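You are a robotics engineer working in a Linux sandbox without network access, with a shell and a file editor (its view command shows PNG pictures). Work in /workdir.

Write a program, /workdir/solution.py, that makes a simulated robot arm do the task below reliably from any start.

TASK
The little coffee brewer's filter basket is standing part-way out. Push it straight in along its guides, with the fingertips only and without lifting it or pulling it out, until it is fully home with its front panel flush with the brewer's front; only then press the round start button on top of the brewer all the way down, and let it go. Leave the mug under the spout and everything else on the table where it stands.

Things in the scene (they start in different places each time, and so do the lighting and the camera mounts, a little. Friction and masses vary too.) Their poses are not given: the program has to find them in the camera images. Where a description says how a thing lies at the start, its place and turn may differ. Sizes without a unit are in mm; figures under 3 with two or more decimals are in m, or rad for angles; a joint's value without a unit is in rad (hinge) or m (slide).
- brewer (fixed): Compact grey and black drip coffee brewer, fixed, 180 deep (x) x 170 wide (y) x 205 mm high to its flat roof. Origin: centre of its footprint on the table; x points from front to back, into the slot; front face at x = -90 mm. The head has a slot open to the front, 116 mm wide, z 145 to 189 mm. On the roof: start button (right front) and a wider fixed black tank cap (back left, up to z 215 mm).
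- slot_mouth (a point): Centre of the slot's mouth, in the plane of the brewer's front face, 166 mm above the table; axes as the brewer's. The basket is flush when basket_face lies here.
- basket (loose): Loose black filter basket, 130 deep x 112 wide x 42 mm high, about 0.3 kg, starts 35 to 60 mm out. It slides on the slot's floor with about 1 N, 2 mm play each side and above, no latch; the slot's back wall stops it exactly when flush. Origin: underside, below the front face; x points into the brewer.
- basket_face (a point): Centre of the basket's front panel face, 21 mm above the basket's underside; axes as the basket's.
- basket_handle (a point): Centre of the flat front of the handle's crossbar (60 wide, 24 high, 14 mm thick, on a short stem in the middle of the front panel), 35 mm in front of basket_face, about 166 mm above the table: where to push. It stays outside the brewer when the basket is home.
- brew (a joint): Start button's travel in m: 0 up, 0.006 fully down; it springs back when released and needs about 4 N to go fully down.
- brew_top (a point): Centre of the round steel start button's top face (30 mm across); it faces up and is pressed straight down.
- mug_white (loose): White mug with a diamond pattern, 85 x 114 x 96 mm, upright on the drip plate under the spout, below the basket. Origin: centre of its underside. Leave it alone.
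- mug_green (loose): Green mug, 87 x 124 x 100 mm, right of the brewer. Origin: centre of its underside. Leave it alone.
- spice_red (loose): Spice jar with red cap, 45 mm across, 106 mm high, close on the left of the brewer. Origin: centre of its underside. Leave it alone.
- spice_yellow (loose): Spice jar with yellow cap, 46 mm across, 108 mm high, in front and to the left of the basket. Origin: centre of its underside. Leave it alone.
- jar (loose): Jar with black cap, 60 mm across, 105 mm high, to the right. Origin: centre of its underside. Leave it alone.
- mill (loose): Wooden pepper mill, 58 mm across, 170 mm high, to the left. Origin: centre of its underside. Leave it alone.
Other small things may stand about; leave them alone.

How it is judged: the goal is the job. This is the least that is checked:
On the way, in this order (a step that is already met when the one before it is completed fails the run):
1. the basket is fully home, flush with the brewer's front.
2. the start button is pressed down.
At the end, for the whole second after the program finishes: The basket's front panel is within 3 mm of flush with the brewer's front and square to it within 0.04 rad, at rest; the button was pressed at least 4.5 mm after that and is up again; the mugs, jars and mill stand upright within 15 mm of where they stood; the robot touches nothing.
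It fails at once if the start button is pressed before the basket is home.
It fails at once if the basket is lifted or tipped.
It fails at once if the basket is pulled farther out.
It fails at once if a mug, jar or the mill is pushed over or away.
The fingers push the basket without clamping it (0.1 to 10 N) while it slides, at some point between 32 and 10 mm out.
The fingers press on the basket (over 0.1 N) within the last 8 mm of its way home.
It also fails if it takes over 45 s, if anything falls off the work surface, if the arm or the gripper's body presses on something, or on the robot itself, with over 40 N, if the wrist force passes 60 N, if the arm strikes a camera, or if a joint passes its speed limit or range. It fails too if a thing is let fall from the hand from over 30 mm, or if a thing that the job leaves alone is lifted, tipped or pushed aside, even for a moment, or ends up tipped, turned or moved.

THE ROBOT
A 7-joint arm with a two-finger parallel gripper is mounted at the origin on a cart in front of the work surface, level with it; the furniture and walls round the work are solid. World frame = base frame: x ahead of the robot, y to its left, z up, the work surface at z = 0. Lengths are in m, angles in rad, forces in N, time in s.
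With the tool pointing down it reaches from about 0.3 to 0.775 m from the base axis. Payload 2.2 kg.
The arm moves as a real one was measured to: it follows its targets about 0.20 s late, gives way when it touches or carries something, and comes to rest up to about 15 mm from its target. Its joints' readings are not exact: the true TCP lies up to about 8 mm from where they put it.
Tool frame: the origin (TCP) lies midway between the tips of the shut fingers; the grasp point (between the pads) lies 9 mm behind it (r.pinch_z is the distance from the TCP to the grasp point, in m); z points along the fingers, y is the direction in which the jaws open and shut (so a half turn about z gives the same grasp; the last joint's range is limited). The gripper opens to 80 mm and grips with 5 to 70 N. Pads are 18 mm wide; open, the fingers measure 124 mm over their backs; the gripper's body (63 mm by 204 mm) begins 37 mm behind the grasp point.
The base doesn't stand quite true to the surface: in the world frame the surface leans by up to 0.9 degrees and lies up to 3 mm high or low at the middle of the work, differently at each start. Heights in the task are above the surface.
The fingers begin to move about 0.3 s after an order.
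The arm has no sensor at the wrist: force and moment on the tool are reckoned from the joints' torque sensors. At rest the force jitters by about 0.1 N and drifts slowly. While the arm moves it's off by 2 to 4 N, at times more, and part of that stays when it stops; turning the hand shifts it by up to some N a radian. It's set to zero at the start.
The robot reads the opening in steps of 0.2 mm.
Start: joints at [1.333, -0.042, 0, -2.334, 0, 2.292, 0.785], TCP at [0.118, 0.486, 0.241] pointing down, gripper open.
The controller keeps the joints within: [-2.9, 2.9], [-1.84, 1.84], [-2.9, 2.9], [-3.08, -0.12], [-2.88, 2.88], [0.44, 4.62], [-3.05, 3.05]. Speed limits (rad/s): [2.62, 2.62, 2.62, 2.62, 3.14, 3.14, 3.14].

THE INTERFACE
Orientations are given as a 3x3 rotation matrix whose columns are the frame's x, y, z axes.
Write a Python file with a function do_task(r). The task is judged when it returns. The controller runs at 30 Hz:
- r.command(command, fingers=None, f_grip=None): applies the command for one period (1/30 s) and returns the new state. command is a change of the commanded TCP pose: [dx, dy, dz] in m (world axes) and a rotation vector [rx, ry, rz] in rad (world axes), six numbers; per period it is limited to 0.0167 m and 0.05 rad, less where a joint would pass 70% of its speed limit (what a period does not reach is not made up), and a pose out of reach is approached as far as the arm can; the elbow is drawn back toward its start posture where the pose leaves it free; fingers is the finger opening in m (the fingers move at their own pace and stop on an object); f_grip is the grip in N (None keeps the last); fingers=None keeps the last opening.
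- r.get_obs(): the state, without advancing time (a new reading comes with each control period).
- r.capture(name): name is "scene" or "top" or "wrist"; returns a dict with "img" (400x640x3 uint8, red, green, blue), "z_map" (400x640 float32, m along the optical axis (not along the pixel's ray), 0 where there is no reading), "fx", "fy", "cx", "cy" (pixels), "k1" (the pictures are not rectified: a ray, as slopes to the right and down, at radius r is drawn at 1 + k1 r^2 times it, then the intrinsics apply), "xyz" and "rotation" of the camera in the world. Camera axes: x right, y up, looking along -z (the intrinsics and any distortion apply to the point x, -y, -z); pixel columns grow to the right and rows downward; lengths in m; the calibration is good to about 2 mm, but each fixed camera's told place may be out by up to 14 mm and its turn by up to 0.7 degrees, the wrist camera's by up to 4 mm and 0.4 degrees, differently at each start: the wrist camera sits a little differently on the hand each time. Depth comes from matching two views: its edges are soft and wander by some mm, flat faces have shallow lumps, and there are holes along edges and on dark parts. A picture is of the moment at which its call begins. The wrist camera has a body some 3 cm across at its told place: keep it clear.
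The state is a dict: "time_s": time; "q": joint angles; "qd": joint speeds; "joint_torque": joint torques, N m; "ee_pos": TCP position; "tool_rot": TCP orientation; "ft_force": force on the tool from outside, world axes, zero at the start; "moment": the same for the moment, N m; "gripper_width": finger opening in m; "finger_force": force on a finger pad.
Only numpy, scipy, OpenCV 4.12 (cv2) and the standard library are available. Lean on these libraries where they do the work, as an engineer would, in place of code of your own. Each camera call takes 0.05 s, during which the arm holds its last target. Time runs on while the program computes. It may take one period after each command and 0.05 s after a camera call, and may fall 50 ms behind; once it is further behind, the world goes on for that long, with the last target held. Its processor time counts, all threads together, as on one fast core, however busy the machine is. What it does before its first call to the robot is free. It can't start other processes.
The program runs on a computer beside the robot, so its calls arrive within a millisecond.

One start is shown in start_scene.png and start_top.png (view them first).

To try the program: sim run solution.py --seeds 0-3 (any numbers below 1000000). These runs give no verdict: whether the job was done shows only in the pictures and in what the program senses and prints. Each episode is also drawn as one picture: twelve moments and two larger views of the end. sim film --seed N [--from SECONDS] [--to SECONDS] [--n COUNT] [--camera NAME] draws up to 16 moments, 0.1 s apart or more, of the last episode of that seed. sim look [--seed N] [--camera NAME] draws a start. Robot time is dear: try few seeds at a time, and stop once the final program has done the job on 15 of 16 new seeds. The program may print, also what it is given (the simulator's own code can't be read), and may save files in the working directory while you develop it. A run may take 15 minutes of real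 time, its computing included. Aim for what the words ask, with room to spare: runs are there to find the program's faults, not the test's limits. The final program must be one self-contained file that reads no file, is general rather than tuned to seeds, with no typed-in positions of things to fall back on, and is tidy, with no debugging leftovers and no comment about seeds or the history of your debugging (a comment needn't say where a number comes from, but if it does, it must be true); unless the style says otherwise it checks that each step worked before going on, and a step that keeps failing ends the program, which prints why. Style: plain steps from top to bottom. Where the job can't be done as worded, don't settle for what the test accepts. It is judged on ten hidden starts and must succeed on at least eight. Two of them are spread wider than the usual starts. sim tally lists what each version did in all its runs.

View /workdir/start_scene.png

View /workdir/start_top.png

```bash
cd /workdir; ls -la; sim --help; sim run --help; sim look --help; nproc
```

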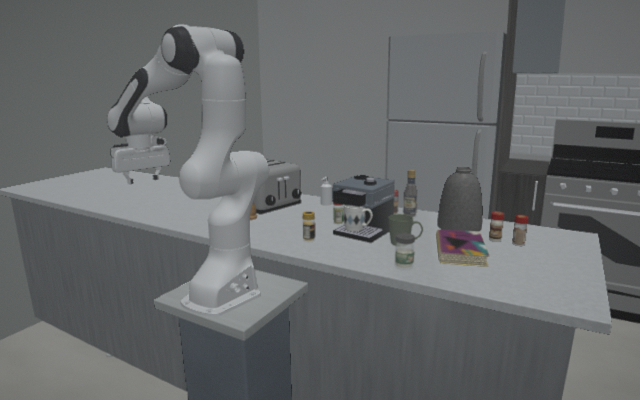

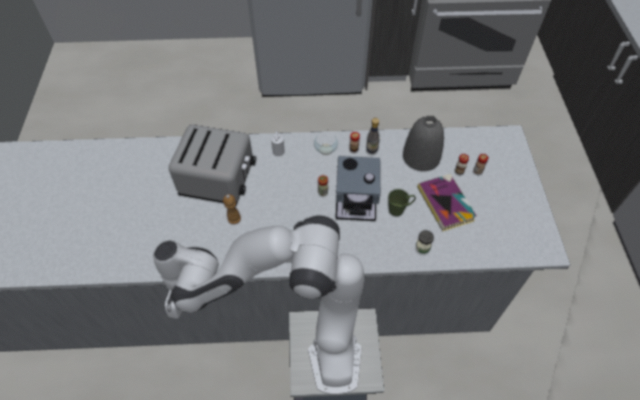

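```text
total 596
drwxr-xr-x  3 agent agent   4096 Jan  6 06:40 .
drwxr-xr-x 23 root  root    4096 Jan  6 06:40 ..
drwxr-xr-x  2 agent agent   4096 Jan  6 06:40 pics
-rw-r--r--  1 agent agent 307803 Jan  1  1970 start_scene.png
-rw-r--r--  1 agent agent 286599 Jan  1  1970 start_top.png
usage: sim [-h] {run,look,film,tally} ...

positional arguments:
  {run,look,film,tally}

options:
  -h, --help            show this help message and exit
usage: sim run [-h] [--seeds SEEDS] [--film] program

positional arguments:
  program

options:
  -h, --help     show this help message and exit
  --seeds SEEDS
  --film
usage: sim look [-h] [--seed SEED] [--camera CAMERA]

options:
  -h, --help       show this help message and exit
  --seed SEED
  --camera CAMERA
4
```

```bash
cd /workdir; for s in 1 2 3; do sim look --seed $s --camera top; done; sim look --seed 1 --camera wrist; ls pics; python3 -c "import matplotlib; print('mpl')"; python3 -c "import cv2, scipy; print(cv2.__version__, scipy.__version__)"
```

```bash
cd /workdir; mkdir -p dev; cat > dev/p0.py <<'E'
import numpy as np, pickle, os, time
def do_task(r):
    o=r.get_obs(); print(o, r.pinch_z)
    d={n:r.capture(n) for n in ("scene","top","wrist")}
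    for n in d: print(n,{k:v for k,v in d[n].items() if k not in("img","z_map")})
    d['obs']=o
    pickle.dump(d,open('dev/s_%d.pkl'%(time.time()*1000%1e8),'wb'))
E
sim run dev/p0.py --seeds 0; ls dev
```

```text
picture: /workdir/pics/look_1.png
picture: /workdir/pics/look_2.png
picture: /workdir/pics/look_3.png
picture: /workdir/pics/look_4.png
look_1.png
look_2.png
look_3.png
look_4.png
4.12.0 1.16.1
Traceback (most recent call last):
  File "<string>", line 1, in <module>
    import matplotlib; print('mpl')
    ^^^^^^^^^^^^^^^^^
ModuleNotFoundError: No module named 'matplotlib'
```

```text
seed 0: ran (1.45 s)
  peaks (forces smoothed over 0.04 s; joint_speed as a share of its limit): {'wrist_N': 0.03, 'joint_speed': 0.0}
  printed:
    {'time_s': 0.0, 'q': array([ 1.33288566e+00, -4.25821540e-02,  1.27688951e-04, -2.33620758e+00,
           -2.24093414e-07,  2.29225216e+00,  7.85427327e-01]), 'qd': array([-0.00181562, -0.0002515 , -0.00145213,  0.00032797,  0.00088612,
            0.00270052,  0.00036082]), 'joint_torque': array([ -0.06876952, -26.85421004,  -0.10121163,  20.83913065,
             0.4642851 ,   2.31159953,   0.0558884 ]), 'ee_pos': array([0.11759174, 0.48517564, 0.24075526]), 'tool_rot': array([[ 2.35577790e-01,  9.71855444e-01, -3.18024983e-04],
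           [ 9.71854526e-01, -2.35578005e-01, -1.33594657e-03],
           [-1.37326664e-03,  5.64532131e-06, -9.99999057e-01]]), 'ft_force': array([0., 0., 0.]), 'moment': array([-0.00449365, -0.00290666, -0.00675916]), 'finger_force': 0.0, 'gripper_width': 0.080433} 0.0088
    scene {'fx': 438.9081729947367, 'fy': 438.9081729947367, 'cx': 317.2745416985424, 'cy': 197.2370909122573, 'k1': -0.06842993135918389, 'xyz': array([-0.84496591, -0.79450015,  0.55652081]), 'rotation': array([[ 0.48684261,  0.23534492, -0.84118788],
           [-0.87233325,  0.08145824, -0.48207805],
           [-0.04493294,  0.96849229,  0.24495654]])}
    top {'fx': 528.865411993115, 'fy': 528.865411993115, 'cx': 319.8266493868116, 'cy': 196.95938435426402, 'k1': -0.0071354655482849545, 'xyz': array([-0.58614137,  0.0658677 ,  1.81788679]), 'rotation': array([[-0.0393625 ,  0.82205357, -0.56804799],
           [-0.99921056, -0.03543874,  0.01795427],
           [-0.00537154,  0.56830627,  0.82279957]])}
    wrist {'fx': 333.97137965426305, 'fy': 333.97137965426305, 'cx': 317.30635038360276, 'cy': 200.197190153889, 'k1': 0.008441713165017217, 'xyz': array([0.1270563 , 0.56723552, 0.3332147 ]), 'rotation': array([[ 9.71730485e-01,  2.18900996e-01,  8.84433048e-02],
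           [-2.36092912e-01,  9.00922239e-01,  3.64141808e-01],
           [ 3.04641702e-05, -3.74728533e-01,  9.27134578e-01]])}
1 run
p0.py
s_17644424.pkl
```

```bash
cd /workdir; python3 -c "
import cv2,numpy as np
a=[cv2.imread(f'pics/look_{i}.png') for i in range(1,5)]
print([x.shape for x in a])
cv2.imwrite('dev/a.png',np.vstack([np.hstack(a[:2]),np.hstack(a[2:])]))
import pickle,glob
d=pickle.load(open(glob.glob('dev/s_*.pkl')[0],'rb'))
rows=[]
for n in ('scene','top','wrist'):
    z=d[n]['z_map']; zz=cv2.applyColorMap((z*600%256).astype('u1'),cv2.COLORMAP_TURBO); zz[z==0]=0
    rows.append(np.hstack([d[n]['img'][...,::-1],zz]))
cv2.imwrite('dev/b.png',np.vstack(rows))
o=d['obs'];R=o['tool_rot'];print(R.T@(d['wrist']['xyz']-o['ee_pos']),R.T@d['wrist']['rotation'])
"
```

View /workdir/dev/a.png

View /workdir/dev/b.png

```text
[(400, 640, 3), (400, 640, 3), (400, 640, 3), (400, 640, 3)]
[ 0.08185293 -0.01013279 -0.09257199] [[-5.29886795e-04  9.27648170e-01  3.73454939e-01]
 [ 9.99999859e-01  5.00545564e-04  1.75540708e-04]
 [-2.40911965e-05  3.73454980e-01 -9.27648305e-01]]
```

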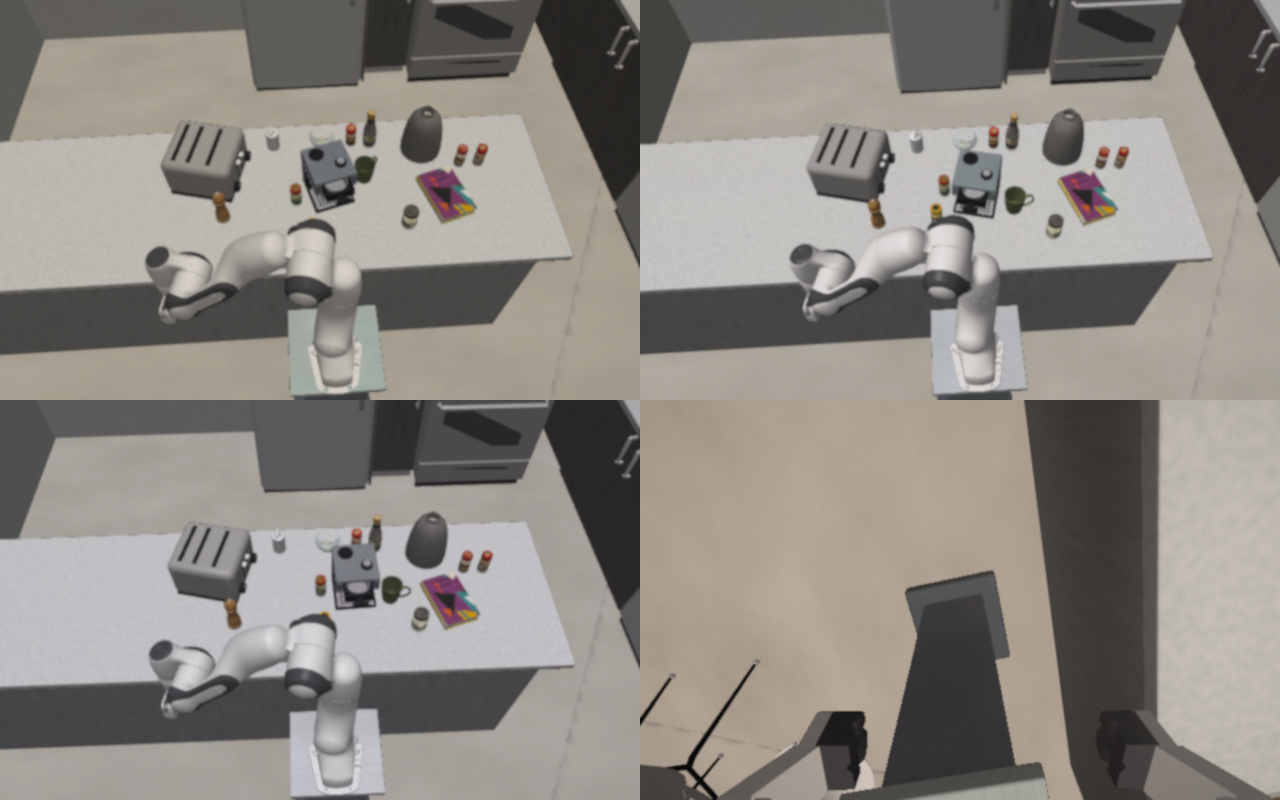

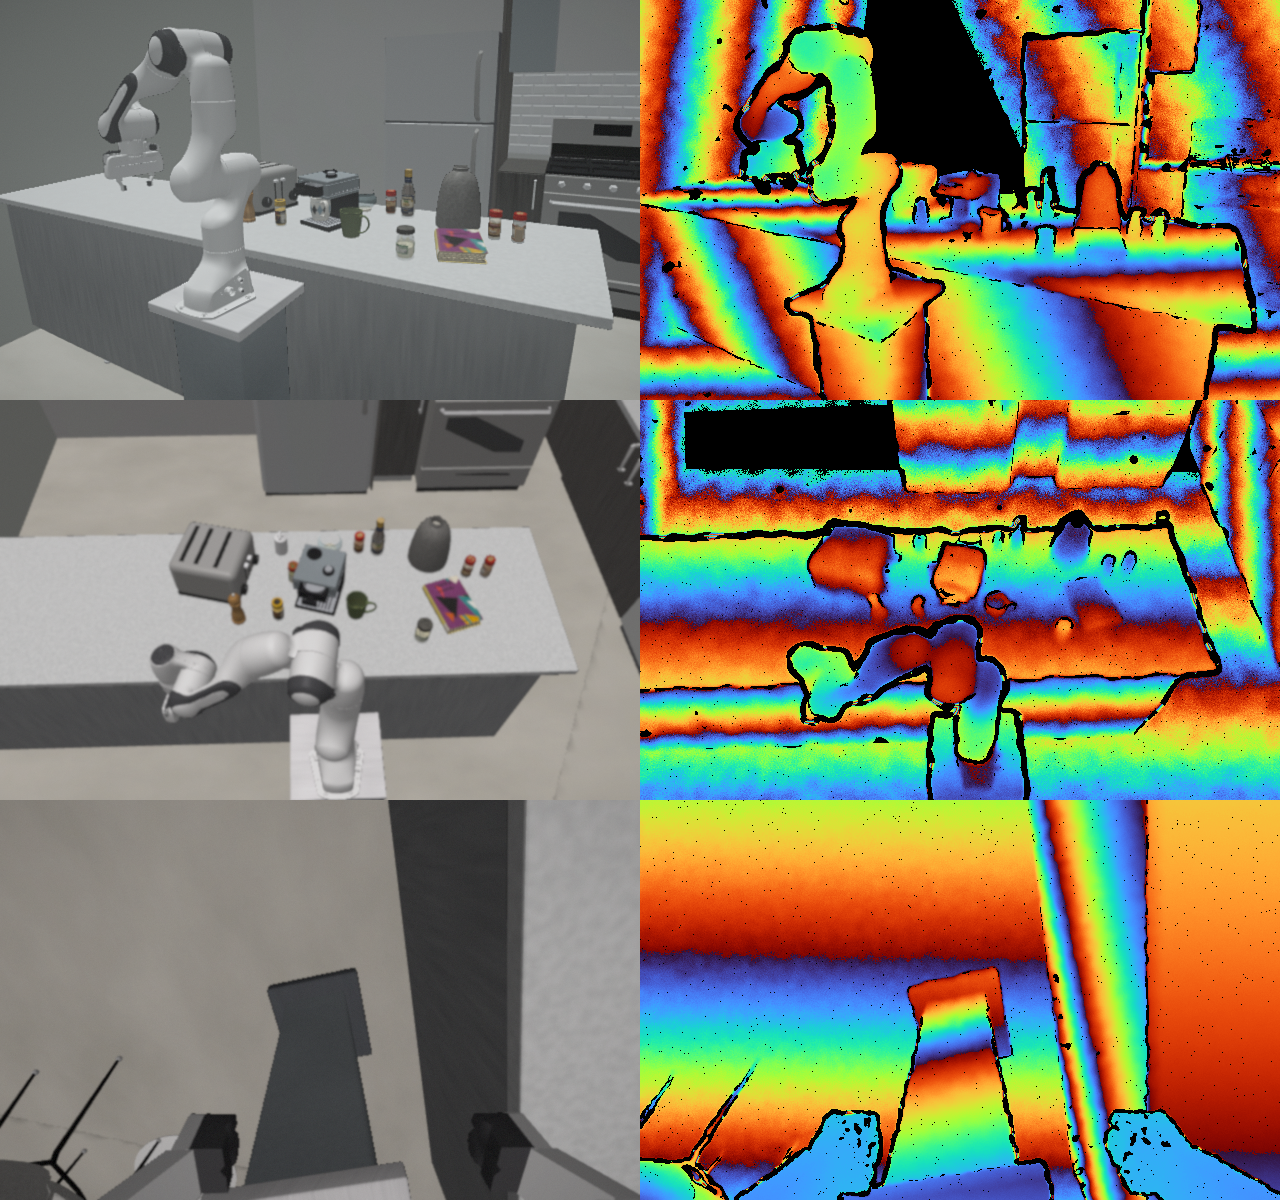

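```bash
cd /workdir; cat > dev/u.py <<'E'
import numpy as np, cv2, pickle, glob
def cloud(c):
    h,w=c['z_map'].shape
    K=np.array([[c['fx'],0,c['cx']],[0,c['fy'],c['cy']],[0,0,1]])
    uv=np.stack(np.meshgrid(np.arange(w),np.arange(h)),-1).astype('f4').reshape(-1,1,2)
    s=cv2.undistortPoints(uv,K,np.array([c['k1'],0,0,0])).reshape(h,w,2)
    z=c['z_map']
    P=np.stack([s[...,0]*z,-s[...,1]*z,-z],-1)@c['rotation'].T+c['xyz']
    P[z==0]=np.nan
    return P
def cm(v,lo,hi):
    a=cv2.applyColorMap((np.clip((np.nan_to_num(v)-lo)/(hi-lo),0,1)*255).astype('u1'),cv2.COLORMAP_TURBO);a[np.isnan(v)]=0;return a
E
cd dev; python3 -c "
from u import *
d=pickle.load(open(glob.glob('s_*.pkl')[0],'rb'))
P=cloud(d['top'])
a=np.vstack([d['top']['img'][100:250,150:500,::-1],cm(P[100:250,150:500,2],.12,.26)])
cv2.imwrite('a.png',cv2.resize(a,None,fx=3.5,fy=3.5,interpolation=0))
print(P[165,320],P[165,210],P[230,380],P[200,100],P[210,520],P[160,430])
"
```

View /workdir/dev/a.png

```text
[0.67685895 0.02410919 0.20577566] [0.69582977 0.44984052 0.20532225] [ 0.48712676 -0.2053634   0.01811775] [0.67627476 0.9328003  0.0238074 ] [ 0.57501857 -0.79635861 -0.01014295] [ 0.78025682 -0.44026019  0.08211548]
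```

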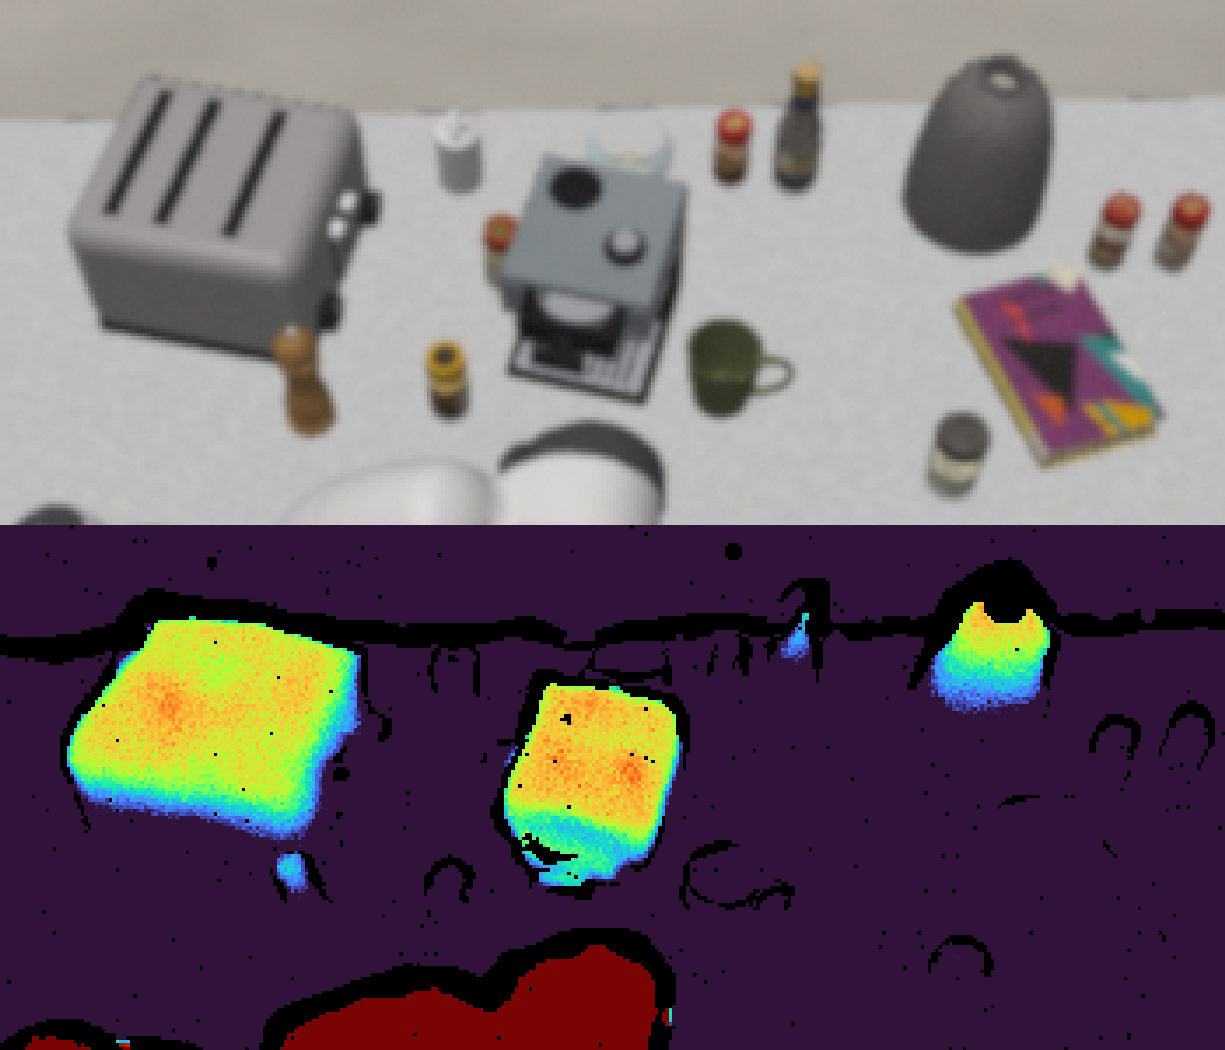

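```bash
cd /workdir; cat > dev/p1.py <<'E'
import numpy as np, cv2, pickle, time
from scipy.spatial.transform import Rotation as Rot
def cloud(c):
    h,w=c['z_map'].shape
    K=np.array([[c['fx'],0,c['cx']],[0,c['fy'],c['cy']],[0,0,1]])
    uv=np.stack(np.meshgrid(np.arange(w),np.arange(h)),-1).astype('f4').reshape(-1,1,2)
    s=cv2.undistortPoints(uv,K,np.array([c['k1'],0,0,0])).reshape(h,w,2)
    z=c['z_map']
    P=np.stack([s[...,0]*z,-s[...,1]*z,-z],-1)@c['rotation'].T+c['xyz']
    P[z==0]=np.nan
    return P
def tool(yaw,tilt):
    return Rot.from_euler('ZY',[yaw,-tilt]).as_matrix()@np.diag([1.,-1,-1])
class Arm:
    def __init__(s,r):
        s.r=r;s.o=r.get_obs();s.p=s.o['ee_pos'].copy();s.R=s.o['tool_rot'].copy();s.log=[]
    def step(s,p,R,f=None):
        s.o=s.r.command(np.r_[p-s.p,Rot.from_matrix(R@s.R.T).as_rotvec()],fingers=f);s.p=p.copy();s.R=R
        s.log.append(np.r_[s.o['time_s'],s.p,s.o['ee_pos'],s.o['ft_force'],Rot.from_matrix(s.o['tool_rot']@R.T).as_rotvec(),s.o['q']])
    def move(s,p,R,T,f=None):
        p0,R0=s.p.copy(),s.R.copy();w=Rot.from_matrix(R@R0.T).as_rotvec();n=int(T*30)
        for i in range(1,n+1):
            u=.5-.5*np.cos(np.pi*i/n)
            s.step(p0+u*(p-p0),Rot.from_rotvec(u*w).as_matrix()@R0,f)
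    def hold(s,T):
        for i in range(int(T*30)): s.step(s.p,s.R)
def do_task(r):
    D={}
    D['top']=r.capture('top');P=cloud(D['top'])
    m=(abs(P[...,2]-.21)<.025)&(P[...,0]>.3)&(np.hypot(P[...,0],P[...,1])<.95)
    n,l=cv2.connectedComponents(m.astype('u1'));best=[]
    for i in range(1,n):
        q=P[l==i][:,:2].astype('f4')
        if len(q)<200: continue
        c,sz,a=cv2.minAreaRect(q);print(c,sz,a);best.append((abs(sz[0]-.17)+abs(sz[1]-.17),c,a))
    _,c,a=min(best);yaw=np.radians((a+45)%90-45);c=np.r_[c,0]
    B=Rot.from_euler('z',yaw).as_matrix()
    A=Arm(r)
    A.move(np.array([.33,.33,.36]),tool(.7,.1),1.5,0.0)
    for k,(p,t) in enumerate([((-.17,0,.36),.35),((-.24,0,.26),.7),((-.22,0,.18),.7),((-.22,0,.28),.35),((-.04,-.04,.28),0)]):
        A.move(c+B@p,tool(yaw,t),2 if k==0 else 1.5);A.hold(.8)
        D[k]=r.capture('wrist');D[k]['obs']=A.o;print(A.o['ee_pos']-A.p,A.o['ft_force'],A.o['q'])
    D['log']=np.array(A.log);D['c']=c;D['yaw']=yaw
    pickle.dump(D,open('dev/v_%d.pkl'%(c[0]*1e4),'wb'))
E
sim run dev/p1.py --seeds 0-1; cd dev; python3 -c "
from u import *
for j,f in enumerate(sorted(glob.glob('v_*.pkl'))):
  d=pickle.load(open(f,'rb'));print(f)
  cv2.imwrite(f'a{j}.png',np.vstack([np.hstack([d[k]['img'][...,::-1],cm(cloud(d[k])[...,2],.13,.23)]) for k in range(5)]))
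"
```

View /workdir/dev/a0.png

View /workdir/dev/a1.png

```text
seed 0: ran (15.1 s)
  peaks (forces smoothed over 0.04 s; joint_speed as a share of its limit): {'wrist_N': 1.01, 'joint_speed': 0.69}
  printed:
    (0.779353141784668, 0.4554923176765442) (0.2648167312145233, 0.2509527802467346) 74.87030029296875
    (0.6871109008789062, 0.025566138327121735) (0.17013640701770782, 0.19155287742614746) 76.36687469482422
    [-0.0076162  -0.00112594 -0.00316336] [ 4.2569175  -7.22639484  0.05249106] [ 0.31483445 -0.27473432 -0.15156234 -2.36452564 -0.25664733  2.3868267
      1.33485732]
    [ 0.00236112  0.00029395 -0.00409592] [ 4.41475582 -6.01675884  3.46255813] [-0.33242869 -0.34050118  0.43601443 -2.75491649 -1.0659033   3.03157768
      2.17679501]
    [-0.00613042 -0.00083161 -0.0003572 ] [ 2.66710331 -8.2175526   4.10049565] [-0.34384233 -0.04529339  0.42692588 -2.58782155 -1.893787    2.94212069
      2.94401787]
    [-0.0006018  -0.0004461  -0.00937404] [ 3.52248875 -7.43029887  1.25675128] [ 0.12936143 -0.27617859  0.04994834 -2.62061267 -0.30961224  2.66503515
      1.46410469]
    [-0.00421784 -0.00056786 -0.0062057 ] [ 3.2878151  -8.44119477 -1.09307562] [ 0.04629779  0.28716416 -0.0515426  -1.81072106 -0.01126533  2.11883497
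      1.03758061]
seed 1: ran (15.1 s)
  peaks (forces smoothed over 0.04 s; joint_speed as a share of its limit): {'wrist_N': 1.0, 'joint_speed': 0.63}
  printed:
    (0.819709837436676, -0.4039207100868225) (0.09068315476179123, 0.07522887736558914) 76.30769348144531
    (0.7493422031402588, 0.4923214912414551) (0.24621737003326416, 0.2146083414554596) 78.5372314453125
    (0.6466079950332642, 0.002782076597213745) (0.1773533970117569, 0.16357100009918213) 16.06441879272461
    [-0.00732155  0.00177506 -0.00342103] [-7.05640927  2.17421484 -2.58779683] [ 0.29855989 -0.43617699 -0.40170838 -2.49019911 -0.06671282  2.39932804
      0.45958748]
    [ 0.00035022 -0.00045676 -0.00321815] [-6.59449531  0.8435622  -2.70802346] [ 0.40396186 -0.55742694 -0.65165157 -2.9710988   0.21685882  3.10822835
      0.02311054]
    [-0.00469167  0.00394587 -0.00197422] [-7.07783672  0.36952872 -1.94283769] [ 1.15421912 -0.48951996 -1.39328247 -2.94817993  0.24674266  3.45167836
     -0.1023812 ]
    [-0.00094201  0.00087779 -0.0051206 ] [-3.67658253 -0.20100659 -1.83772078] [ 0.09231406 -0.429733   -0.26642598 -2.73595139  0.08142309  2.64115723
      0.26051973]
    [-0.00367467  0.00241455 -0.00316118] [-3.74768061  1.45964561  0.64300797] [ 0.02054654  0.23926081 -0.10336771 -1.86957067  0.0447753   2.11766709
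      0.39224005]
seed 0 drawn, picture: /workdir/pics/film_3_0.png
seed 1 drawn, picture: /workdir/pics/film_3_1.png
2 run
v_6466.pkl
v_6871.pkl
```

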